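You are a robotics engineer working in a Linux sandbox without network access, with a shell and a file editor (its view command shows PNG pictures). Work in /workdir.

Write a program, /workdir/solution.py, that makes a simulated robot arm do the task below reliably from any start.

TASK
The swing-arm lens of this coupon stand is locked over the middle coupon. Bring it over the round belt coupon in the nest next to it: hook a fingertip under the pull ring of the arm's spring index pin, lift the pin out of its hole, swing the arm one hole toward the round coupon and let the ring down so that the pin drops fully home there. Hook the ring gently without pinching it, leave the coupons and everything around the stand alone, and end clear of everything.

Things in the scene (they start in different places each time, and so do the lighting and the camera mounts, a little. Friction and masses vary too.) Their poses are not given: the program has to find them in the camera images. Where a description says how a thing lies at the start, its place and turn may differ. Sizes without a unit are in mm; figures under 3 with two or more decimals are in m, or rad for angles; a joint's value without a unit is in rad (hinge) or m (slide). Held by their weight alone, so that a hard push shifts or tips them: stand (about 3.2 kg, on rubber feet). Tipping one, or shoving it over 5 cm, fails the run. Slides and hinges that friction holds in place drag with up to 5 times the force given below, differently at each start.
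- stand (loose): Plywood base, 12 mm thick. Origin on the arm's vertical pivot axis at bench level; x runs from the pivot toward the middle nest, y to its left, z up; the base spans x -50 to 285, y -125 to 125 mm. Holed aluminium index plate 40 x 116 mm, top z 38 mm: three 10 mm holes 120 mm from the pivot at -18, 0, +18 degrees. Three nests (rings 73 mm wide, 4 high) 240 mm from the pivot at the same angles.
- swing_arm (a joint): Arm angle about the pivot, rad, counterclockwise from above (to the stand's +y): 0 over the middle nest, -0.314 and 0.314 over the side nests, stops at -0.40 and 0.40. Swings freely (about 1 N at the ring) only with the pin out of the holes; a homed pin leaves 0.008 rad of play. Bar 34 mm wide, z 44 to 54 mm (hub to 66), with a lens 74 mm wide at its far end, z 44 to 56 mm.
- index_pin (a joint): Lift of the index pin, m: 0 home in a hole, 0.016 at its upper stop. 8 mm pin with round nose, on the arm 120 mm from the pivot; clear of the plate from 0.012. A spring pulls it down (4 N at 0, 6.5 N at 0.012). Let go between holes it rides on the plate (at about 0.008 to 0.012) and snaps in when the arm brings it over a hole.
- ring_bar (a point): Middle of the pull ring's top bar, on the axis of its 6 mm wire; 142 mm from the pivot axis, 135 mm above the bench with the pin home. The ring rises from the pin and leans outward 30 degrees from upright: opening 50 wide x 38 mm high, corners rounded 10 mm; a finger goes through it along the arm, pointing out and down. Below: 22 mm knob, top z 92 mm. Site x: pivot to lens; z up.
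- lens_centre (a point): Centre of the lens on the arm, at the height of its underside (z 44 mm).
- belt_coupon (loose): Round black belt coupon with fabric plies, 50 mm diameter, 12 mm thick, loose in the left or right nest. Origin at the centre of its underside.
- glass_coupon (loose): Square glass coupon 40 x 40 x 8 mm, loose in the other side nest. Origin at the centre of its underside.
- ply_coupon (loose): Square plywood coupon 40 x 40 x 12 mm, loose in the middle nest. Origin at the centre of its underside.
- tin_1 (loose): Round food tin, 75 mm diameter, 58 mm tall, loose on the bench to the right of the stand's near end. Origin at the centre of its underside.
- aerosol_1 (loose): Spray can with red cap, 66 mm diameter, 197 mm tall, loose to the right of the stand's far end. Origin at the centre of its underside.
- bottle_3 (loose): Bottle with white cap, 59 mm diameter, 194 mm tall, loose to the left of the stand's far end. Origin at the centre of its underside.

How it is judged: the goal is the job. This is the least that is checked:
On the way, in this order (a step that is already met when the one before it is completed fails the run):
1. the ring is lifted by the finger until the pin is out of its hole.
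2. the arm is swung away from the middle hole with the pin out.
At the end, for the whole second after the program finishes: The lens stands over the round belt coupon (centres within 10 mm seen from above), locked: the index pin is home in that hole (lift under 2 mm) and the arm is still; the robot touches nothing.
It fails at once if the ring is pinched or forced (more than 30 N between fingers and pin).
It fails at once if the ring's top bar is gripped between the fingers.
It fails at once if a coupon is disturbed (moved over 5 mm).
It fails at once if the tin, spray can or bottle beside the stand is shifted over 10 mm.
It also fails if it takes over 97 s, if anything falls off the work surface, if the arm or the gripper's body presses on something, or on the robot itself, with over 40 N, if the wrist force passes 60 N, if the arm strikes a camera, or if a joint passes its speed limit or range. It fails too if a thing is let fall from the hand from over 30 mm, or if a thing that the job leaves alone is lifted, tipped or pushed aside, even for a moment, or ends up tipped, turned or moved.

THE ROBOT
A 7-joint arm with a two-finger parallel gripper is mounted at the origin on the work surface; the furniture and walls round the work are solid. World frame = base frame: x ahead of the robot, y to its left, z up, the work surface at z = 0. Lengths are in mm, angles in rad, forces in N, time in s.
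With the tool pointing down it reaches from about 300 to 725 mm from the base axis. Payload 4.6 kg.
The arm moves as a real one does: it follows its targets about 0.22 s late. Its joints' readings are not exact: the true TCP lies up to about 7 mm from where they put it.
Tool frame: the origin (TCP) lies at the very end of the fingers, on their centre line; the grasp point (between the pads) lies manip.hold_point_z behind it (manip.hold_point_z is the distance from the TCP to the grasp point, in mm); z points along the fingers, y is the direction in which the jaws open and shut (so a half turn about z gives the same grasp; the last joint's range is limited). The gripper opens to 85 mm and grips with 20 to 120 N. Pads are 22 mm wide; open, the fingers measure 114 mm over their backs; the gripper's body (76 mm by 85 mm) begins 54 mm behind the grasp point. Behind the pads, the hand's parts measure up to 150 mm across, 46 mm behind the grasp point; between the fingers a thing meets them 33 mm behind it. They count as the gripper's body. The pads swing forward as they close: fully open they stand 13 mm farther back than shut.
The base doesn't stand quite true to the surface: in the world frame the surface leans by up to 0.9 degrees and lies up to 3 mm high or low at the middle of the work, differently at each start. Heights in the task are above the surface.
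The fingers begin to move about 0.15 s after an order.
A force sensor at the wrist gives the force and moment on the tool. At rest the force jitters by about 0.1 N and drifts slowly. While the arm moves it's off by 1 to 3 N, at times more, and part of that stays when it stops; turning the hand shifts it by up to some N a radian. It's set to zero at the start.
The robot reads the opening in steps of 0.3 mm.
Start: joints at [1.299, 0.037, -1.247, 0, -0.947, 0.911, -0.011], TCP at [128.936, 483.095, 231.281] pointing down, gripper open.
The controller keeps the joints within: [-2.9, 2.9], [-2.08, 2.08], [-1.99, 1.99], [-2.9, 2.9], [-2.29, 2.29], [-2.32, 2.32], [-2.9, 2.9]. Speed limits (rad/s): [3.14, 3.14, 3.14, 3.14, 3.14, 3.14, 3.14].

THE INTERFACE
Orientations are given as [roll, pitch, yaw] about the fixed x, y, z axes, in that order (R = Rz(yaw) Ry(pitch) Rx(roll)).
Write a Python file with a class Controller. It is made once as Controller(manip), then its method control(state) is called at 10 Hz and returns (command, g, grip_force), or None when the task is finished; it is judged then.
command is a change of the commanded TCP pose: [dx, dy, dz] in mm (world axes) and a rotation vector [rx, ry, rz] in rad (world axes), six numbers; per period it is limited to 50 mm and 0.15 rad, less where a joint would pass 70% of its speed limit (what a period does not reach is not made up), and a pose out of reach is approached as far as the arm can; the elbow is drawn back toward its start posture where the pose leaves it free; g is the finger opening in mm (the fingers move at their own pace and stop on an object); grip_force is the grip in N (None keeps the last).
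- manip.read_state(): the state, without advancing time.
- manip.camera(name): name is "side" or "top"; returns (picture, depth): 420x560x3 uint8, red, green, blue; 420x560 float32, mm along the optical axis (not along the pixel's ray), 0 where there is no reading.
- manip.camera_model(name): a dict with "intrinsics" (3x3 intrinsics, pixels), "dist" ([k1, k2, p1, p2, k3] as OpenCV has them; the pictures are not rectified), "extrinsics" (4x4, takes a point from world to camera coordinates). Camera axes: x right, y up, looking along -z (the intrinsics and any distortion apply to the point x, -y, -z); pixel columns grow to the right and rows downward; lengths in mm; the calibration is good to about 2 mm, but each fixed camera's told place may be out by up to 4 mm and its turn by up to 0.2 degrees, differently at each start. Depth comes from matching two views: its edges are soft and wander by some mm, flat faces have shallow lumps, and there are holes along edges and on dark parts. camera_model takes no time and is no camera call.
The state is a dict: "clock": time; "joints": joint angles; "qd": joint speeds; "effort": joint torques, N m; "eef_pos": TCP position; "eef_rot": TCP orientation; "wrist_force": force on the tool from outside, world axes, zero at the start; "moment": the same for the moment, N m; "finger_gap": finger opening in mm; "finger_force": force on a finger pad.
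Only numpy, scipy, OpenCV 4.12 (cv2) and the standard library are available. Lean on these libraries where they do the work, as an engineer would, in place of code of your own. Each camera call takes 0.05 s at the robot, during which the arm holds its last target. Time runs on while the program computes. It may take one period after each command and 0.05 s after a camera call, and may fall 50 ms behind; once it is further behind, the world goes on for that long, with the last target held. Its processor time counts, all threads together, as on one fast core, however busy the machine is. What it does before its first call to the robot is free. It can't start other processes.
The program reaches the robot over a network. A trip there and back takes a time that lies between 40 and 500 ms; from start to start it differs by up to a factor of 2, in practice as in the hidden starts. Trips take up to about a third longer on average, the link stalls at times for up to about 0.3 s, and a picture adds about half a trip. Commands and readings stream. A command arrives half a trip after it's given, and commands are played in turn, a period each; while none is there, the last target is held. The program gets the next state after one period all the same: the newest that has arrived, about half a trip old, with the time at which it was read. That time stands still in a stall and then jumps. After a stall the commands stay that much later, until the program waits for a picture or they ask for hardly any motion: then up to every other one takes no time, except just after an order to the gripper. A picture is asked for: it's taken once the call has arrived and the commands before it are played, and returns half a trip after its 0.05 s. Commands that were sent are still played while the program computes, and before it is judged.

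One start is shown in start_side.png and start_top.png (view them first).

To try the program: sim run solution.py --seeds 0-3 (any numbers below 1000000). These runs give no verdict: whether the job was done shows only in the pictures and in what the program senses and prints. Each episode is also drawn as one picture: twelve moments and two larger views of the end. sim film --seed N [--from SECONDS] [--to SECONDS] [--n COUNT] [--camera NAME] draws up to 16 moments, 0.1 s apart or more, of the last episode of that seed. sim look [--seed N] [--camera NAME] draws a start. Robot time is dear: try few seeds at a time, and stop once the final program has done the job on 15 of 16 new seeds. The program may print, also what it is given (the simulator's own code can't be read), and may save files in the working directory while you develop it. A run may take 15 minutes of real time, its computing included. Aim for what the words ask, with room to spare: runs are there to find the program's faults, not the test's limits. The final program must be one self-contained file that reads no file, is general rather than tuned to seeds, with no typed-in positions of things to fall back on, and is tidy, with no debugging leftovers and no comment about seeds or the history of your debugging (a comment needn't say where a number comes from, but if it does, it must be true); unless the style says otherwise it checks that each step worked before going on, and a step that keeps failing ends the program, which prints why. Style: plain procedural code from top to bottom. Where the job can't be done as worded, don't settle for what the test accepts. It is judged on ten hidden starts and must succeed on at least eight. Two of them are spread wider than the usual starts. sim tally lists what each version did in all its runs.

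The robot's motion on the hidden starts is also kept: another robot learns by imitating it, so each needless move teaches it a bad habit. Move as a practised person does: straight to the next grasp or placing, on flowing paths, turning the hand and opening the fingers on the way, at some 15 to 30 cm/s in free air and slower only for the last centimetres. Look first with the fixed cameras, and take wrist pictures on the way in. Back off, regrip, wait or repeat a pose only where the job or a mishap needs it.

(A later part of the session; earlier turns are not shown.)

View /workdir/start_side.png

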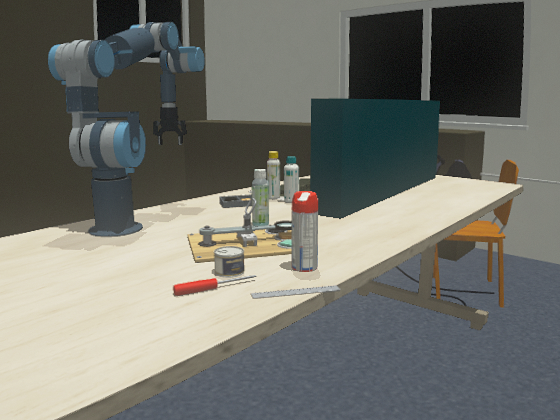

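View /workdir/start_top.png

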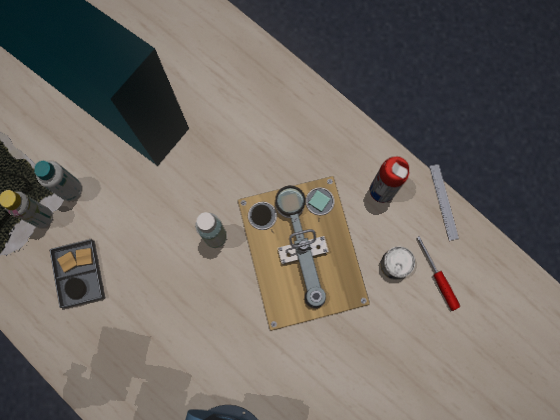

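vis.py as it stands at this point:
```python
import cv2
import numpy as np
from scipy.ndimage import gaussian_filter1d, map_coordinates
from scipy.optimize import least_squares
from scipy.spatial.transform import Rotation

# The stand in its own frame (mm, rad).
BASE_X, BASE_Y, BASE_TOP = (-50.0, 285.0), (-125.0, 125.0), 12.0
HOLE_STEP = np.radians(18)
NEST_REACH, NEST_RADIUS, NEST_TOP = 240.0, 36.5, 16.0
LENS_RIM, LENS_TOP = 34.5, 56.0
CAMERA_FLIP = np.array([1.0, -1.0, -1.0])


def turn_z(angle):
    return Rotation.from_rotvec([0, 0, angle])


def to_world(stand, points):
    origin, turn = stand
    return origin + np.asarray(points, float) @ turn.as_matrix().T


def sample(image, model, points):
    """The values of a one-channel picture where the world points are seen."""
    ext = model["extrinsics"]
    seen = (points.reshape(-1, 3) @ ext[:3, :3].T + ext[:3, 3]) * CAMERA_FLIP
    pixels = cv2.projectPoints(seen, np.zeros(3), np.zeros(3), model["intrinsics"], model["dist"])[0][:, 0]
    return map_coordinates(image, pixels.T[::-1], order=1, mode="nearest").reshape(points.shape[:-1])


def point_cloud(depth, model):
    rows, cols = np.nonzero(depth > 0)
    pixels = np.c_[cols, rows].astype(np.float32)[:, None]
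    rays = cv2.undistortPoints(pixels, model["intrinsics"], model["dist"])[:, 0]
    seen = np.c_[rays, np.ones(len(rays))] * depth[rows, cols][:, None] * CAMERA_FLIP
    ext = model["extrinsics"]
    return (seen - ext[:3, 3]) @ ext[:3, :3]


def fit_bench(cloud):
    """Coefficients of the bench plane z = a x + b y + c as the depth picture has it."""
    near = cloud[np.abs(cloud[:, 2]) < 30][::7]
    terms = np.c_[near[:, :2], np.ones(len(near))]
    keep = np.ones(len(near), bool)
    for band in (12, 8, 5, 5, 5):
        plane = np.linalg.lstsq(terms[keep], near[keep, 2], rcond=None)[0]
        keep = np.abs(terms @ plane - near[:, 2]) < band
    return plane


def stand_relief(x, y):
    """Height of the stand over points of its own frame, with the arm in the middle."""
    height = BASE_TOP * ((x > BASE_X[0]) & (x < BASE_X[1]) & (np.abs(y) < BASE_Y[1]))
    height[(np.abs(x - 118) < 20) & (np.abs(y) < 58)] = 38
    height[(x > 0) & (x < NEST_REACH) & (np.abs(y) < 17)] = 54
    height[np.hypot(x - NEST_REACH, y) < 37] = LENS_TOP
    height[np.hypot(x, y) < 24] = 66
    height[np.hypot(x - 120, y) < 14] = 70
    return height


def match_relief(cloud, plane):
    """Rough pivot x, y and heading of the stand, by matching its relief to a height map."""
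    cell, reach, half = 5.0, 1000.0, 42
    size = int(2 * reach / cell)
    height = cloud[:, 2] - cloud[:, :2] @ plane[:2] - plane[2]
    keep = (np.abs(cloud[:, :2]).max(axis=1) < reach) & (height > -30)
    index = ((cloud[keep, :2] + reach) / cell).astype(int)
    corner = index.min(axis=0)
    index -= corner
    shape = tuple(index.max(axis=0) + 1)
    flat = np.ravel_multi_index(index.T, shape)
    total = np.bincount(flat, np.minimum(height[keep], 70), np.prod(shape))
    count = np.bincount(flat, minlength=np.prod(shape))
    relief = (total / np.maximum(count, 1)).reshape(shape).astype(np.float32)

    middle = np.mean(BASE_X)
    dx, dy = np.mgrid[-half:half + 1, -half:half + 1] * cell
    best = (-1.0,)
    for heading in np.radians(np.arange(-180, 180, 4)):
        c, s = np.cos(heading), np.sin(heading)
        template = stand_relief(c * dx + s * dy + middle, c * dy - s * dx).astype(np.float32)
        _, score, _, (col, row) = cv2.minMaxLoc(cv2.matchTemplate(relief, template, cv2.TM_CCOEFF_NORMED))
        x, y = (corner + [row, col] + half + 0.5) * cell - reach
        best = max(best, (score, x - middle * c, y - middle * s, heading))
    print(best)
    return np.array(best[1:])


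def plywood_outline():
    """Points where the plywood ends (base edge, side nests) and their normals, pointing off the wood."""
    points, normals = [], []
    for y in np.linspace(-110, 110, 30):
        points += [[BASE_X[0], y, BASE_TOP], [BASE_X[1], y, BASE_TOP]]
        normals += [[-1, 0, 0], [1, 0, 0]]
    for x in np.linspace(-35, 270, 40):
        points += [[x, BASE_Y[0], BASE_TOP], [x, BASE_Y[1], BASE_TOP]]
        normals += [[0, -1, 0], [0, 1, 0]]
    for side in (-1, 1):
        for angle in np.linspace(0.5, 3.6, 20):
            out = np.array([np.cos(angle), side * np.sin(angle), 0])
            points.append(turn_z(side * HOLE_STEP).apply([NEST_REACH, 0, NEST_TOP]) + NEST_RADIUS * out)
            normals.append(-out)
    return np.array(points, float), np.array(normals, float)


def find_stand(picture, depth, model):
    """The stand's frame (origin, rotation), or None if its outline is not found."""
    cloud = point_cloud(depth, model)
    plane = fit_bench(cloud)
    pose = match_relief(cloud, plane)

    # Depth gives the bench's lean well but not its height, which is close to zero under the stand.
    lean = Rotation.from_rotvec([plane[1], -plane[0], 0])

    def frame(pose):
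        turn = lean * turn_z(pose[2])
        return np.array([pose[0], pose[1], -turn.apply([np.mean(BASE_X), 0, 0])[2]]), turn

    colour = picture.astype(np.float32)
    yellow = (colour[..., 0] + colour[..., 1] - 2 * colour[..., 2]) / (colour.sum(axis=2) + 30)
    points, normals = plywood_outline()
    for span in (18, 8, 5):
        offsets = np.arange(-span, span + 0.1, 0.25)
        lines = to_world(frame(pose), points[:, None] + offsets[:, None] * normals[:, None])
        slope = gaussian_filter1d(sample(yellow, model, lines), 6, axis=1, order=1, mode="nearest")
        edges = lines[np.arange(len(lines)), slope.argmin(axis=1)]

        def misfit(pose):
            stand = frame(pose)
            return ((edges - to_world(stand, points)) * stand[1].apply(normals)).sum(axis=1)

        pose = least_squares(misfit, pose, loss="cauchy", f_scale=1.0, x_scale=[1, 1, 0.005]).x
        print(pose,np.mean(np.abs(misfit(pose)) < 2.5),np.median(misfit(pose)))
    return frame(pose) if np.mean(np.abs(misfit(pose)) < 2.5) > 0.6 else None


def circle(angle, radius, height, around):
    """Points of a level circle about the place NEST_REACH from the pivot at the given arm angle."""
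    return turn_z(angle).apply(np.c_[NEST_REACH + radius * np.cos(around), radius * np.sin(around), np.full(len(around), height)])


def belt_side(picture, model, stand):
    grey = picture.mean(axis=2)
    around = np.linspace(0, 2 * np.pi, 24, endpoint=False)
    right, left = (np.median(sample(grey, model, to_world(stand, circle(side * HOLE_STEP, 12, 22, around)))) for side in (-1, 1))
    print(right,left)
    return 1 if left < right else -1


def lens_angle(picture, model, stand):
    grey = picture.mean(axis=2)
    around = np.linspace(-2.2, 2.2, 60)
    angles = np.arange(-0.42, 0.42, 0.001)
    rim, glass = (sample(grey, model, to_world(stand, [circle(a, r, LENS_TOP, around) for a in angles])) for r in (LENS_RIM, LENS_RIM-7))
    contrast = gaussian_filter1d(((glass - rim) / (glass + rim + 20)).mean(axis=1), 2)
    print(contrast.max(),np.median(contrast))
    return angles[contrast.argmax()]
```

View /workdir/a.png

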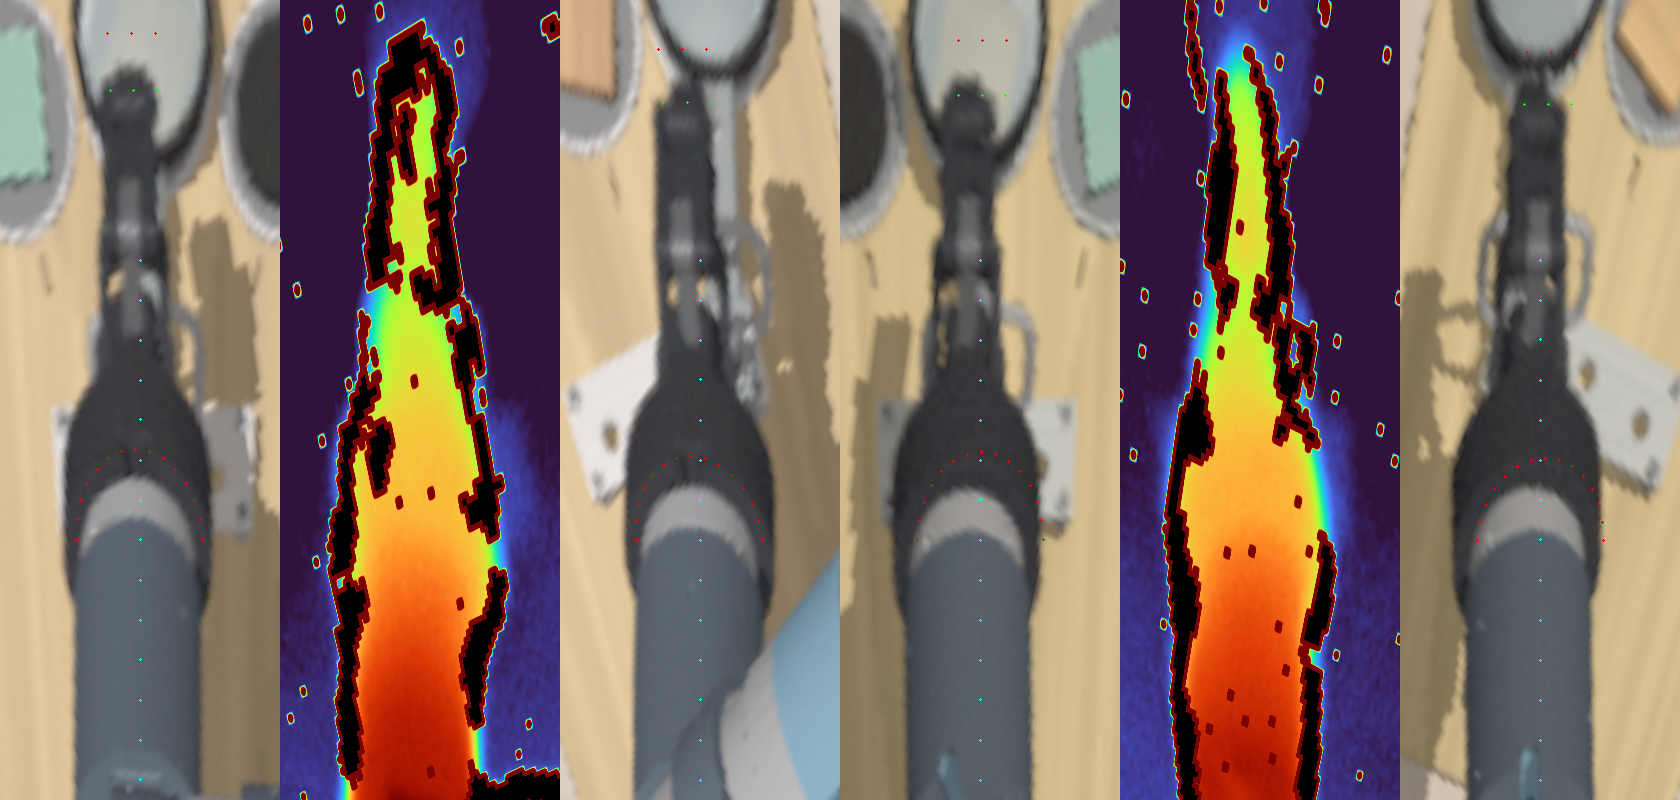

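```bash
cd /workdir; cat > col.py <<'E'
import pickle,sys,numpy as np,cv2
from vis import *
from scipy.optimize import minimize
np.set_printoptions(precision=2,suppress=True)
def fit(pic,model,s,Rc,z0):
    R=Rotation.from_euler('xyz',s['eef_rot']).as_matrix()
    if R[2,1]<0:R=R@np.diag([-1,-1,1])
    g=np.sqrt(pic.mean(2));a=np.linspace(-1.15,1.15,31)
    arc=np.c_[Rc*np.sin(a),Rc*np.cos(a),a*0+z0]
    P=s['eef_pos']+np.array([arc-[0,0,3.5],arc+[0,0,3.5]])@R.T
    def sc(d):
        v=sample(g,model,P+np.r_[d,0]);return -(v[0]-v[1]).mean()
    G=np.mgrid[-15:15.1:1.5,-15:15.1:1.5].reshape(2,-1).T;b=min(G,key=sc)
    r=minimize(sc,b,method='Nelder-Mead',options=dict(xatol=.05,initial_simplex=b+np.array([[0,0],[1,0],[0,1]])))
    h=R[:2,2]/np.linalg.norm(R[:2,2])
    return r.x,np.array([r.x@h,r.x@[-h[1],h[0]]]),-r.fun
for f in ['data/m_123833.pkl','data/m_135514.pkl']:
  d=pickle.load(open(f,'rb'))
  print([(Rc,round(np.mean([fit(t[0],d['model'],s,Rc,-175)[2] for n,s,t,si in d['pics'][1:]]),2)) for Rc in (26,28,29,30,31,32,34)])
  for n,s,t,si in d['pics'][1:]: print(n,*fit(t[0],d['model'],s,30,-175))
  for n,s,t,si in d['pics']:
    grey=t[0].mean(2);around=np.linspace(-2.2,2.2,60);angles=np.arange(-.42,.42,.001);o=[]
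    for r1,r2 in [(34.5,27.5),(34,30),(33.5,29),(35,31)]:
      rim,glass=(sample(grey,d['model'],to_world(d['stand'],[circle(a,r,56,around) for a in angles])) for r in (r1,r2))
      c=gaussian_filter1d(((glass-rim)/(glass+rim+20)).mean(1),3);o.append('%.3f(%.2f)'%(angles[c.argmax()],c.max()))
    print('  ',n,*o)
log,pics=pickle.load(open('data/kin.pkl','rb'));m=pickle.load(open('data/g_146083.pkl','rb'))['top_model']
for s,t,_ in pics: print(*fit(t[0],m,s,30,-175))
E
python3 col.py
```

```text
[(26, np.float64(4.22)), (28, np.float64(4.19)), (29, np.float64(4.1)), (30, np.float64(3.96)), (31, np.float64(3.77)), (32, np.float64(3.54)), (34, np.float64(3.12))]
standoff [0.52 1.13] [0.18 1.23] 4.080745724050721
in [0.2  0.57] [0.03 0.61] 3.886269456509709
lifted [0.15 0.6 ] [-0.02  0.62] 4.00863025930878
swung [-0.38 -0.35] [-0.12 -0.5 ] 3.8777742214145707
down [-1.58  0.4 ] [-1.53 -0.56] 3.785338106814949
end [-0.22  0.  ] [-0.18 -0.12] 4.132910037698716
   start 0.000(0.57) 0.001(0.49) 0.001(0.55) 0.000(0.29)
   standoff 0.000(0.57) 0.001(0.49) 0.001(0.54) 0.000(0.29)
   in 0.000(0.57) 0.001(0.49) 0.001(0.55) 0.000(0.30)
   lifted 0.000(0.46) 0.000(0.43) 0.000(0.41) 0.000(0.37)
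   swung -0.323(0.40) -0.321(0.35) -0.322(0.35) -0.319(0.30)
   down -0.323(0.51) -0.322(0.47) -0.322(0.46) -0.323(0.41)
   end -0.324(0.60) -0.323(0.52) -0.322(0.52) -0.324(0.46)
[(26, np.float64(4.37)), (28, np.float64(4.29)), (29, np.float64(4.19)), (30, np.float64(4.05)), (31, np.float64(3.84)), (32, np.float64(3.6)), (34, np.float64(3.17))]
standoff [-3.93  5.92] [-2.19  6.76] 4.1407389190246295
in [-4.23  5.99] [-2.46  6.91] 4.123254039246088
lifted [-4.15  5.69] [-2.46  6.6 ] 4.0478196470734895
swung [-4.34  5.82] [-0.42  7.25] 3.9398276218594153
down [-4.93  5.67] [-0.94  7.45] 3.904064113221403
end [-3.99  5.9 ] [-0.02  7.12] 4.1324730444482345
   start 0.005(0.53) 0.005(0.40) 0.005(0.51) 0.005(0.15)
   standoff 0.005(0.53) 0.005(0.40) 0.005(0.51) 0.005(0.15)
   in 0.005(0.53) 0.005(0.40) 0.005(0.51) 0.005(0.15)
   lifted 0.007(0.61) 0.007(0.54) 0.007(0.57) 0.007(0.39)
   swung 0.307(0.49) 0.307(0.40) 0.307(0.40) 0.307(0.38)
   down 0.308(0.50) 0.308(0.40) 0.307(0.40) 0.308(0.38)
   end 0.308(0.50) 0.307(0.40) 0.307(0.40) 0.308(0.38)
[-1.32 -2.97] [-1.33 -2.97] 2.320241437094793
[-0.65 -1.36] [-0.65 -1.36] 4.209961538607909
[-1.16 -1.1 ] [-1.16 -1.1 ] 4.066168120379087
[-0.02 -1.27] [-0.01 -1.27] 5.235360811205084
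[-0.57 -0.91] [-0.94 -0.53] 4.577106999164571
[-2.4 -4.3] [ 1.06 -4.81] 4.6456246512820485
```

```bash
cd /workdir; cat > col2.py <<'E'
exec(open('col.py').read().split("for f in [")[0].replace('-1.15,1.15','-1.1,1.1').replace('3.5','3'))
ds=[pickle.load(open(f,'rb')) for f in ['data/m_123833.pkl','data/m_135514.pkl']]
for Rc in (22,24,25,26,27,28,30):
  print(Rc,[(np.mean([fit(t[0],d['model'],s,Rc,-172)[2] for n,s,t,si in d['pics'][1:]]).round(2),fit(d['pics'][1][2][0],d['model'],d['pics'][1][1],Rc,-172)[1]) for d in ds])
E
python3 col2.py
```

```text
22 [(np.float64(3.86), array([6.09, 1.69])), (np.float64(3.97), array([3.68, 6.04]))]
24 [(np.float64(3.91), array([4.3 , 1.62])), (np.float64(4.07), array([1.85, 6.41]))]
25 [(np.float64(3.94), array([3.29, 1.32])), (np.float64(4.1), array([0.97, 6.41]))]
26 [(np.float64(3.96), array([2.35, 1.58])), (np.float64(4.11), array([0.06, 6.44]))]
27 [(np.float64(3.96), array([1.44, 1.37])), (np.float64(4.11), array([-0.95,  6.66]))]
28 [(np.float64(3.93), array([0.49, 1.48])), (np.float64(4.06), array([-1.95,  6.64]))]
30 [(np.float64(3.75), array([-1.37,  1.16])), (np.float64(3.85), array([-3.78,  6.73]))]
```

```bash
cd /workdir; cat > solution.py <<'E'
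"""Index the coupon stand's lens over the round belt coupon.

The top camera finds the stand and the belt coupon. The open hand comes in from the pivot's side,
pointing out and down, and its lower finger goes through the pull ring. The finger rises until it
feels the ring, lifts the pin to just under its stop, carries it one hole along, lets it down and
leaves. A last picture confirms where the lens stands.

Lengths are in mm, angles in rad, forces in N. A "spot" is a TCP position in the swing arm's frame:
x from the pivot toward the lens, z up from the bench.
"""
from types import SimpleNamespace

import cv2
import numpy as np
from scipy.ndimage import gaussian_filter1d, map_coordinates
from scipy.optimize import least_squares, minimize
from scipy.spatial.transform import Rotation

# The stand
BASE_X, BASE_Y, BASE_TOP = (-50.0, 285.0), (-125.0, 125.0), 12.0
NEST_REACH, NEST_RADIUS, NEST_TOP = 240.0, 36.5, 16.0
LENS_RIM, LENS_GLASS, LENS_TOP = 34.0, 28.5, 56.0   # radii on the black rim and just inside it
HOLE_STEP = np.radians(18)
RING_BAR, WIRE_RADIUS = np.array([142.0, 0.0, 135.0]), 3.0
PIN_RIDE = 11.0                # lift of a pin that rests on the plate
PIN_CARRY = 13.8               # clear of the plate (12) and short of the stop (16)

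# The hand
OPENING = 85.0
PAD_OFFSET, TIP_SETBACK = 42.6, 13.0            # the open pad: off the centre line, behind the TCP
COLLAR_RADIUS, COLLAR_SETBACK = 27.0, 170.0     # front edge of the light collar behind the gripper
WRIST_SETBACK = 368.0
DIP = np.radians(45)           # a flatter hand would fold the elbow past its limit
ALONG = np.array([np.cos(DIP), 0.0, -np.sin(DIP)])      # along the fingers
ACROSS = np.array([np.sin(DIP), 0.0, np.cos(DIP)])      # from the lower pad toward the upper one
UP = np.array([0.0, 0.0, 1.0])

# The moves: how far the fingertip reaches past the ring's bar, and the pad's gap under that bar
DEPTH_BEFORE, DEPTH_INSIDE, DEPTH_CLEAR, GAP = -20.0, 27.0, -65.0, 9.0
FREE_SPEED, ENTRY_SPEED, LIFT_SPEED, SWING_SPEED, LOWER_SPEED = 270.0, 55.0, 14.0, 35.0, 25.0
PERIOD = 0.1
ATTEMPTS = 3

CAMERA_FLIP = np.array([1.0, -1.0, -1.0])


# ---------------------------------------------------------------- seeing

def turn_z(angle):
    return Rotation.from_rotvec([0, 0, angle])


def to_world(frame, points):
    origin, turn = frame
    return origin + np.asarray(points, float) @ turn.as_matrix().T


def sample(image, model, points):
    """The values of a one-channel picture at the places where the world points are seen."""
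    ext = model["extrinsics"]
    seen = (points.reshape(-1, 3) @ ext[:3, :3].T + ext[:3, 3]) * CAMERA_FLIP
    pixels = cv2.projectPoints(seen, np.zeros(3), np.zeros(3), model["intrinsics"], model["dist"])[0]
    return map_coordinates(image, pixels[:, 0].T[::-1], order=1, mode="nearest").reshape(points.shape[:-1])


def point_cloud(depth, model):
    rows, cols = np.nonzero(depth > 0)
    pixels = np.c_[cols, rows].astype(np.float32)[:, None]
    rays = cv2.undistortPoints(pixels, model["intrinsics"], model["dist"])[:, 0]
    seen = np.c_[rays, np.ones(len(rays))] * depth[rows, cols][:, None] * CAMERA_FLIP
    ext = model["extrinsics"]
    return (seen - ext[:3, 3]) @ ext[:3, :3]


def fit_bench(cloud):
    """Coefficients of the bench plane z = a x + b y + c as the depth picture has it."""
    near = cloud[np.abs(cloud[:, 2]) < 30][::7]
    terms = np.c_[near[:, :2], np.ones(len(near))]
    keep = np.ones(len(near), bool)
    for band in (12, 8, 5, 5, 5):
        plane = np.linalg.lstsq(terms[keep], near[keep, 2], rcond=None)[0]
        keep = np.abs(terms @ plane - near[:, 2]) < band
    return plane


def stand_relief(x, y):
    """Height of the stand over points of its own frame: base, index plate, arm, lens, hub, knob."""
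    height = BASE_TOP * ((x > BASE_X[0]) & (x < BASE_X[1]) & (y > BASE_Y[0]) & (y < BASE_Y[1]))
    height[(np.abs(x - 118) < 20) & (np.abs(y) < 58)] = 38
    height[(x > 0) & (x < NEST_REACH) & (np.abs(y) < 17)] = 54
    height[np.hypot(x - NEST_REACH, y) < 37] = LENS_TOP
    height[np.hypot(x, y) < 24] = 66
    height[np.hypot(x - 120, y) < 14] = 70
    return height


def match_relief(cloud, plane):
    """Rough pivot x, y and heading of the stand, from matching its relief to a height map."""
    cell, half = 5.0, 42
    height = cloud[:, 2] - cloud[:, :2] @ plane[:2] - plane[2]
    keep = (np.hypot(cloud[:, 0], cloud[:, 1]) < 1000) & (height > -30)
    corner = cloud[keep, :2].min(axis=0)
    index = ((cloud[keep, :2] - corner) / cell).astype(int)
    shape = index.max(axis=0) + 1
    flat = np.ravel_multi_index(index.T, shape)
    total = np.bincount(flat, np.minimum(height[keep], 70), shape.prod())
    count = np.bincount(flat, minlength=shape.prod())
    relief = (total / np.maximum(count, 1)).reshape(shape).astype(np.float32)

    middle = np.mean(BASE_X)
    dx, dy = np.mgrid[-half:half + 1, -half:half + 1] * cell
    matches = []
    for heading in np.radians(np.arange(-180, 180, 4)):
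        c, s = np.cos(heading), np.sin(heading)
        template = stand_relief(c * dx + s * dy + middle, c * dy - s * dx).astype(np.float32)
        _, score, _, (col, row) = cv2.minMaxLoc(cv2.matchTemplate(relief, template, cv2.TM_CCOEFF_NORMED))
        x, y = corner + (np.array([row, col]) + half + 0.5) * cell
        matches.append((score, x - middle * c, y - middle * s, heading))
    return np.array(max(matches)[1:])


def plywood_outline():
    """Points where the plywood ends (base edge, side nests), with normals pointing off the wood."""
    points, normals = [], []
    for y in np.linspace(-110, 110, 30):
        points += [[BASE_X[0], y, BASE_TOP], [BASE_X[1], y, BASE_TOP]]
        normals += [[-1, 0, 0], [1, 0, 0]]
    for x in np.linspace(-35, 270, 40):
        points += [[x, BASE_Y[0], BASE_TOP], [x, BASE_Y[1], BASE_TOP]]
        normals += [[0, -1, 0], [0, 1, 0]]
    for side in (-1, 1):
        nest = turn_z(side * HOLE_STEP).apply([NEST_REACH, 0, NEST_TOP])
        for around in np.linspace(0.5, 3.6, 20):
            outward = np.array([np.cos(around), side * np.sin(around), 0])
            points.append(nest + NEST_RADIUS * outward)
            normals.append(-outward)
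    return np.array(points, float), np.array(normals, float)


def find_stand(picture, depth, model):
    """The stand's frame (origin, rotation), or None if its outline is not where depth suggests."""
    cloud = point_cloud(depth, model)
    plane = fit_bench(cloud)
    pose = match_relief(cloud, plane)

    # Depth gives the bench's lean well but not its height, which is close to zero under the stand.
    lean = Rotation.from_rotvec([plane[1], -plane[0], 0])

    def frame(pose):
        turn = lean * turn_z(pose[2])
        return np.array([pose[0], pose[1], -turn.apply([np.mean(BASE_X), 0, 0])[2]]), turn

    def misfit(pose, edges):
        stand = frame(pose)
        return ((edges - to_world(stand, points)) * stand[1].apply(normals)).sum(axis=1)

    red, green, blue = picture.astype(np.float32).transpose(2, 0, 1)
    yellow = (red + green - 2 * blue) / (red + green + blue + 30)
    points, normals = plywood_outline()
    for span in (18, 8, 5):
        offsets = np.arange(-span, span + 0.1, 0.25)
        lines = to_world(frame(pose), points[:, None] + offsets[:, None] * normals[:, None])
        slope = gaussian_filter1d(sample(yellow, model, lines), 6, axis=1, order=1, mode="nearest")
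        edges = lines[np.arange(len(lines)), slope.argmin(axis=1)]
        pose = least_squares(misfit, pose, args=(edges,), loss="cauchy", x_scale=[1, 1, 0.005]).x
    return frame(pose) if np.mean(np.abs(misfit(pose, edges)) < 2.0) > 0.65 else None


def circle(angle, radius, height, around):
    """Points of a level circle about the place where the lens stands at the given arm angle."""
    x, y = NEST_REACH + radius * np.cos(around), radius * np.sin(around)
    return turn_z(angle).apply(np.c_[x, y, np.full(len(around), height)])


def find_belt_angle(picture, model, stand):
    """The arm angle of the side nest that holds the black coupon, or None if neither stands out."""
    grey = picture.mean(axis=2)
    around = np.linspace(0, 2 * np.pi, 24, endpoint=False)
    (dark, angle), (light, _) = sorted(
        (np.median(sample(grey, model, to_world(stand, circle(nest, 12, 22, around)))), nest)
        for nest in (-HOLE_STEP, HOLE_STEP))
    return angle if dark < 0.7 * light else None


def find_lens_angle(picture, model, stand):
    """The arm angle at which the lens's black rim shows, or None if it is hidden."""
    grey = picture.mean(axis=2)
    around = np.linspace(-2.2, 2.2, 50)
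    angles = np.arange(-0.42, 0.42, 0.002)
    rim, glass = (sample(grey, model, to_world(stand, [circle(a, radius, LENS_TOP, around) for a in angles]))
                  for radius in (LENS_RIM, LENS_GLASS))
    contrast = gaussian_filter1d(((glass - rim) / (glass + rim + 20)).mean(axis=1), 1.5)
    return angles[contrast.argmax()] if contrast.max() > 0.2 else None


def find_hand_error(picture, model, hand):
    """The level shift from where the joints put the hand to where its collar is seen, or None."""
    grey = np.sqrt(picture.mean(axis=2))
    upper = np.sign(hand[1].apply([0, 1, 0])[2])
    around = np.linspace(-1.1, 1.1, 25)
    edge = COLLAR_RADIUS * np.c_[np.sin(around), upper * np.cos(around), np.zeros(len(around))]
    sides = to_world(hand, [edge - [0, 0, COLLAR_SETBACK + 3], edge - [0, 0, COLLAR_SETBACK - 3]])

    def cost(shift):
        collar, body = sample(grey, model, sides + np.append(shift, 0))
        return np.mean(body - collar)

    start = min(np.mgrid[-16:17:2, -16:17:2].reshape(2, -1).T, key=cost)
    fit = minimize(cost, start, method="Nelder-Mead",
                   options={"xatol": 0.1, "fatol": 0.01, "initial_simplex": start + np.eye(3, 2)})
    return np.append(fit.x, 0) if fit.fun < -2.0 else None


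# ---------------------------------------------------------------- moving

def hand_turn(heading, dip, roll):
    return Rotation.from_euler("ZYZ", [heading, np.pi / 2 + dip, roll])


def ring_spot(depth, gap):
    """The spot that puts the lower fingertip `depth` past the homed ring's bar and `gap` under it."""
    return RING_BAR + (depth + TIP_SETBACK) * ALONG + (PAD_OFFSET - WIRE_RADIUS - gap) * ACROSS


def hand_pose(run, angle, spot):
    """The TCP pose to command for a spot, with the swing arm at the given angle."""
    position = to_world(run.stand, turn_z(angle).apply(spot)) - run.hand_error
    return position, run.stand[1] * hand_turn(angle, DIP, run.roll)


def pad_height(spot):
    """How far the sloping pad at this spot would hold the ring above its home."""
    return (spot - ring_spot(0, 0)) @ ACROSS / ACROSS[2]


def read_spot(run, angle):
    place = run.state["eef_pos"] + run.hand_error - run.stand[0]
    return (run.stand[1] * turn_z(angle)).inv().apply(place)


def ring_load(run):
    """The downward force on the hand beyond what the wrist read while it was free."""
    return (run.free_force - run.state["wrist_force"])[2]


def holds_ring(run):
    return run.state["finger_force"] > 0.6 or ring_load(run) > 3.5


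def distances(points):
    return np.r_[0, np.cumsum(np.linalg.norm(np.diff(points, axis=0), axis=1))]


def pace(points, speed, accel):
    """Samples of a finely drawn path, one per period, from rest to rest within the speed limits."""
    along = distances(points)
    limit = np.broadcast_to(speed, along.shape) ** 2.0
    limit[[0, -1]] = 0
    speed = np.sqrt((limit + 2 * accel * np.abs(along[:, None] - along)).min(axis=1))
    times = np.r_[0, np.cumsum(2 * np.diff(along) / (speed[1:] + speed[:-1]))]
    ticks = np.linspace(0, times[-1], int(np.ceil(times[-1] / PERIOD)) + 1)[1:]
    return np.column_stack([np.interp(ticks, times, column) for column in points.T])


def rounded(corners, radius):
    """A finely drawn path along the corners, which are rounded over about the given radius."""
    corners = np.array(corners)
    along = distances(corners)
    fine = np.linspace(0, along[-1], 200)
    points = np.column_stack([np.interp(fine, along, column) for column in corners.T])
    padded = np.pad(points, ((199, 199), (0, 0)), mode="reflect", reflect_type="odd")
    return gaussian_filter1d(padded, radius / fine[1], axis=0)[199:-199]


def step(run, position, turn):
    """Command one period's move to the pose and take in the next state."""
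    command = np.r_[position - run.position, (turn * run.turn.inv()).as_rotvec()]
    run.position, run.turn = position, turn
    run.state = yield command, OPENING, None


def step_to_spot(run, angle, spot):
    run.angle, run.spot = angle, spot
    yield from step(run, *hand_pose(run, angle, spot))


def take_picture(run, settle):
    for _ in range(settle):
        yield from step(run, run.position, run.turn)
    picture = run.manip.camera("top")[0]
    run.state = run.manip.read_state()
    return picture


# ---------------------------------------------------------------- the steps of the job

def choose_roll(stand, target, start_roll):
    """The quarter turn that stands the jaws upright and keeps the last joint in range all through."""
    angle = max(target, 0.0)
    wrist = to_world(stand, turn_z(angle).apply(ring_spot(DEPTH_INSIDE, GAP) - WRIST_SETBACK * ALONG))
    leftward = stand[1].as_euler("ZYX")[0] + angle - np.arctan2(wrist[1], wrist[0])
    return start_roll + (np.pi / 2 if leftward > np.radians(28) else -np.pi / 2)


def reach_to_ring(run, target):
    """One sweep from the start, above the things on the bench, ending along the fingers before the ring."""
    start, start_turn = run.position, run.turn
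    bearing = np.arctan2(start[1], start[0])
    start_roll = (hand_turn(bearing, np.pi / 2, 0).inv() * start_turn).as_rotvec()[2]
    run.roll = choose_roll(run.stand, target, start_roll)
    run.angle, run.spot = 0.0, ring_spot(DEPTH_BEFORE, GAP)
    end, end_turn = hand_pose(run, run.angle, run.spot)

    behind = hand_pose(run, run.angle, run.spot - 180 * ALONG)[0]
    outward = start + 0.45 * (behind - start) + [40, 0, 0]
    u = np.linspace(0, 1, 300)[:, None]
    curve = (1 - u) ** 3 * start + 3 * u * (1 - u) ** 2 * outward + 3 * u ** 2 * (1 - u) * behind + u ** 3 * end
    path = pace(curve, np.minimum(FREE_SPEED, 25 + 4 * distances(curve[::-1])[::-1]), 550)

    first = np.array([bearing, np.pi / 2, start_roll])
    last = np.array([run.stand[1].as_euler("ZYX")[0], DIP, run.roll])
    lean = (end_turn * hand_turn(*last).inv()).as_rotvec()
    for count, position in enumerate(path, 1):
        share = min(1.0, count / (len(path) - 3))
        share = share ** 2 * (3 - 2 * share)
        turn = Rotation.from_rotvec(share * lean) * hand_turn(*(first + share * (last - first)))
        yield from step(run, position, turn)


def line_up(run):
    """Measure where the hand really is against the stand; the next move takes the error out."""
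    picture = yield from take_picture(run, settle=2)
    for _ in range(10):
        if np.linalg.norm(run.state["eef_pos"] - run.position) < 3:
            break
        yield from step(run, run.position, run.turn)
    else:
        return False
    error = find_hand_error(picture, run.model, (run.position, run.turn))
    if error is None:
        print("The hand's collar is not in view; going by the joint readings.")
    else:
        run.hand_error = error
        run.spot = run.spot + run.stand[1].inv().apply(error)
    return True


def enter_ring(run, angle, ring_lift):
    """Put the lower finger through the ring. False if it runs into something."""
    run.free_force = run.state["wrist_force"]
    here = turn_z(run.angle - angle).apply(run.spot)
    mouth, inside = (ring_spot(depth, GAP) + ring_lift * UP for depth in (DEPTH_BEFORE + 12, DEPTH_INSIDE))
    first_angle = run.angle
    path = pace(rounded([here, mouth, inside], 4), ENTRY_SPEED, 200)
    for spot in path:
        if np.linalg.norm(run.state["wrist_force"] - run.free_force) > 7:
            return False
        share = np.clip((spot - here) @ ALONG / ((mouth - here) @ ALONG), 0, 1)
        hand_angle = first_angle + share * (angle - first_angle)
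        yield from step_to_spot(run, hand_angle, turn_z(angle - hand_angle).apply(spot))
    return True


def lift_ring(run, rise):
    """Raise the pad until it meets the ring, then by `rise` more. The pad height at the touch, or None."""
    run.free_force = run.state["wrist_force"]
    free = pad_height(run.spot)
    ceiling = free + 32

    # Readings come late, so the command never leads the last free reading by more than the rise.
    while not holds_ring(run):
        free = pad_height(read_spot(run, run.angle))
        if free > ceiling or run.state["clock"] > run.deadline:
            return None
        room = free + rise - pad_height(run.spot)
        yield from step_to_spot(run, run.angle, run.spot + np.clip(room, 0, LIFT_SPEED * PERIOD) * UP)

    # The pad has given a little under the spring by the time the pin starts to rise.
    give = max(0.0, 0.9 - 0.5 * run.state["finger_force"]) if run.state["finger_force"] > 0 else 0.0
    loaded = pad_height(read_spot(run, run.angle))
    touch = loaded + give if give > 0 else min(loaded, (free + 0.7 + loaded) / 2)
    while (room := touch + rise - pad_height(run.spot)) > 0.01:
        yield from step_to_spot(run, run.angle, run.spot + min(room, LIFT_SPEED * PERIOD) * UP)
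    return touch if holds_ring(run) else None


def swing_arm(run, turn):
    """Carry the ring round the pivot, sinking a little should the pin come up against its stop."""
    arc = RING_BAR[0] * np.linspace([run.angle], [run.angle + turn], 100)
    floor = run.spot[2] - 1.5
    for (place,) in pace(arc, SWING_SPEED, 100):
        sink = min(0.5, run.spot[2] - floor) if ring_load(run) > 12 else 0.0
        yield from step_to_spot(run, place / RING_BAR[0], run.spot - sink * UP)


def leave_ring(run, pad_low):
    """Sink the pad to the given height and draw it out. The lowest height at which it bore the ring."""
    below = run.spot + (pad_low - pad_height(run.spot)) * UP
    depth = (below - ring_spot(0, 0)) @ ALONG
    path = rounded([run.spot, below, below + (DEPTH_CLEAR - depth) * ALONG], 4)
    past_bottom = np.maximum(0, distances(path) - (run.spot[2] - below[2]) + 8)
    lowest = np.inf
    for spot in pace(path, np.minimum(LOWER_SPEED + 3 * past_bottom, 170), 400):
        yield from step_to_spot(run, run.angle, spot)
        if holds_ring(run):
            lowest = min(lowest, pad_height(read_spot(run, run.angle)))
    return lowest


def job(manip):
    """The whole task as a generator of commands; it prints why if it has to give up."""
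    model = manip.camera_model("top")
    for _ in range(ATTEMPTS):
        picture, depth = manip.camera("top")
        stand = find_stand(picture, depth, model)
        target = find_belt_angle(picture, model, stand) if stand else None
        if target is not None:
            break
    else:
        print("Giving up: the stand or its belt coupon was not found.")
        return

    state = manip.read_state()
    run = SimpleNamespace(manip=manip, model=model, stand=stand, state=state, hand_error=np.zeros(3), deadline=80,
                          position=state["eef_pos"], turn=Rotation.from_euler("xyz", state["eef_rot"]))
    yield from reach_to_ring(run, target)
    if not (yield from line_up(run)):
        print("Giving up: the arm cannot reach the ring.")
        return
    print("DEV", stand[0].round(1), stand[1].as_euler("ZYX").round(3), target, run.roll, run.hand_error.round(1), run.state["joints"].round(2))

    yield from enter_ring(run, 0.0, 0.0)
    touch = yield from lift_ring(run, PIN_CARRY)
    if touch is None:
        print("fail lift"); return
    yield from swing_arm(run, target)
    DEVHOOK = None
    lowest = yield from leave_ring(run, touch - GAP / ACROSS[2])
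    picture = yield from take_picture(run, settle=0)
    print("DEV touch %.1f lowest %.1f" % (touch, lowest - touch), find_lens_angle(picture, model, stand))


class Controller:
    def __init__(self, manip):
        self.commands = job(manip)
        self.started = False

    def control(self, state):
        try:
            if self.started:
                return self.commands.send(state)
            self.started = True
            return next(self.commands)
        except StopIteration:
            return None
E
cat > wrap.py <<'E'

import pickle
LOG=[];PICS=[];RUN=[]
_step=step
def step(run,position,turn):
    import sys
    f=sys._getframe(1)
    while f.f_code.co_name in('step_to_spot',): f=f.f_back
    tag=f.f_code.co_name
    RUN[:]=[run]
    yield from _step(run,position,turn)
    LOG.append((tag,run.state,position,turn.as_rotvec(),run.hand_error,getattr(run,'angle',0)))
class M:
    def __init__(s,m): s.m=m; s.camera_model=m.camera_model; s.read_state=m.read_state
    def camera(s,n):
        r=s.m.camera(n); PICS.append((LOG[-1][0] if LOG else 'start',s.m.read_state(),r,None)); return r
_C=Controller
class Controller(_C):
    def __init__(s,m): s.m=m; _C.__init__(s,M(m))
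    def control(s,st):
        r=_C.control(s,st)
        if r is None and RUN:
            m=s.m.camera_model('top'); n='/workdir/data/r_%d.pkl'%int(abs(m['extrinsics'][0][3])*1000); print(n)
            pickle.dump(dict(log=LOG,pics=PICS,stand=RUN[0].stand,model=m),open(n,'wb'))
        return r
E
cat > show.py <<'E'
import pickle,sys,numpy as np
from solution import *
np.set_printoptions(precision=1,suppress=True,linewidth=170,floatmode='fixed',sign=' ')
for f in sys.argv[2:]:
  d=pickle.load(open(f,'rb'));o,T=d['stand'];f0=None;print(f)
  for tag,s,p,R,he,an in d['log'][::int(sys.argv[1])]:
    if tag=='reach_to_ring':continue
    if f0 is None or tag=='take_picture' and s['clock']<7: f0=s['wrist_force']
    def cy(p):
        q=T.inv().apply(p+he-o);a=np.arctan2(q[1],q[0]);sp=np.array([np.hypot(*q[:2]),0,q[2]]);return a,'a%6.3f d%5.1f h%5.1f'%(a,(sp-ring_spot(0,0))@ALONG,pad_height(sp))
    a,m=cy(s['eef_pos'])
    print(tag[:5],'%5.2f'%s['clock'],cy(p)[1],'|',m,(T*turn_z(a)).inv().apply(s['wrist_force']-f0),'%.1f'%s['finger_force'])
E
sed 's/    DEVHOOK = None/    pic = yield from take_picture(run, 4); print("DEV swung", find_lens_angle(pic, model, stand), "start", find_lens_angle(picture, model, stand), ring_load(run))/' solution.py | cat - wrap.py > dev.py; sim run dev.py --seeds 1-4
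```

```text
seed 1: ran (14.22 s, 0.23 s of it while the program computed)
  peaks (forces smoothed over 0.04 s; joint_speed as a share of its limit): {'wrist_N': 12.31, 'joint_speed': 0.47}
  printed:
    DEV [ 398.1 -107.6    1.5] [0.269 0.013 0.005] 0.3141592653589793 -1.5707425975138203 [-4.7  5.3  0. ] [-0.7  -0.36 -1.98  0.69 -1.37 -0.23  0.42]
    DEV swung 0.31000000000000066 start 0.004000000000000392 6.8003614876798135
    DEV touch 3.0 lowest -0.1 0.31600000000000067
    /workdir/data/r_135514.pkl
seed 2: ran (14.47 s, 0.24 s of it while the program computed)
  peaks (forces smoothed over 0.04 s; joint_speed as a share of its limit): {'wrist_N': 15.09, 'joint_speed': 0.34}
  printed:
    DEV [ 4.401e+02 -1.430e+02 -2.000e-01] [-0.245 -0.002  0.013] -0.3141592653589793 -4.712339536575291 [0.4 3.1 0. ] [-0.43 -0.37 -1.97  0.2  -1.06 -0.28 -1.84]
    DEV swung -0.3239999999999999 start -0.003999999999999615 7.615309485058439
    DEV touch 5.4 lowest 0.7 -0.3259999999999999
    /workdir/data/r_124387.pkl
seed 3: ran (13.85 s, 0.3 s of it while the program computed)
  peaks (forces smoothed over 0.04 s; joint_speed as a share of its limit): {'wrist_N': 11.16, 'joint_speed': 0.49}
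  printed:
    DEV [ 407.3 -166.5   -1.6] [ 0.051 -0.013  0.002] -0.3141592653589793 -1.5707428566725845 [-1.7 -0.8  0. ] [-0.79 -0.34 -1.97  0.68 -1.3  -0.28  0.51]
    DEV swung -0.3099999999999999 start 0.0020000000000003904 7.202124171060084
    DEV touch 1.8 lowest 2.7 -0.3139999999999999
    /workdir/data/r_146083.pkl
seed 4: ran (14.34 s, 0.27 s of it while the program computed)
  peaks (forces smoothed over 0.04 s; joint_speed as a share of its limit): {'wrist_N': 14.3, 'joint_speed': 0.32}
  printed:
    DEV [ 434.7 -140.2    1. ] [-0.255  0.009 -0.006] 0.3141592653589793 -4.712338645339327 [-8.3  2.6  0. ] [-0.38 -0.38 -1.97  0.11 -1.07 -0.28 -1.74]
    DEV swung 0.31200000000000067 start -0.003999999999999615 7.094968029231736
    DEV touch 8.5 lowest -1.8 0.31600000000000067
    /workdir/data/r_109014.pkl
seed 1 drawn, picture: /workdir/pics/film_11_1.png
seed 2 drawn, picture: /workdir/pics/film_11_2.png
seed 3 drawn, picture: /workdir/pics/film_11_3.png
seed 4 drawn, picture: /workdir/pics/film_11_4.png
4 run
```

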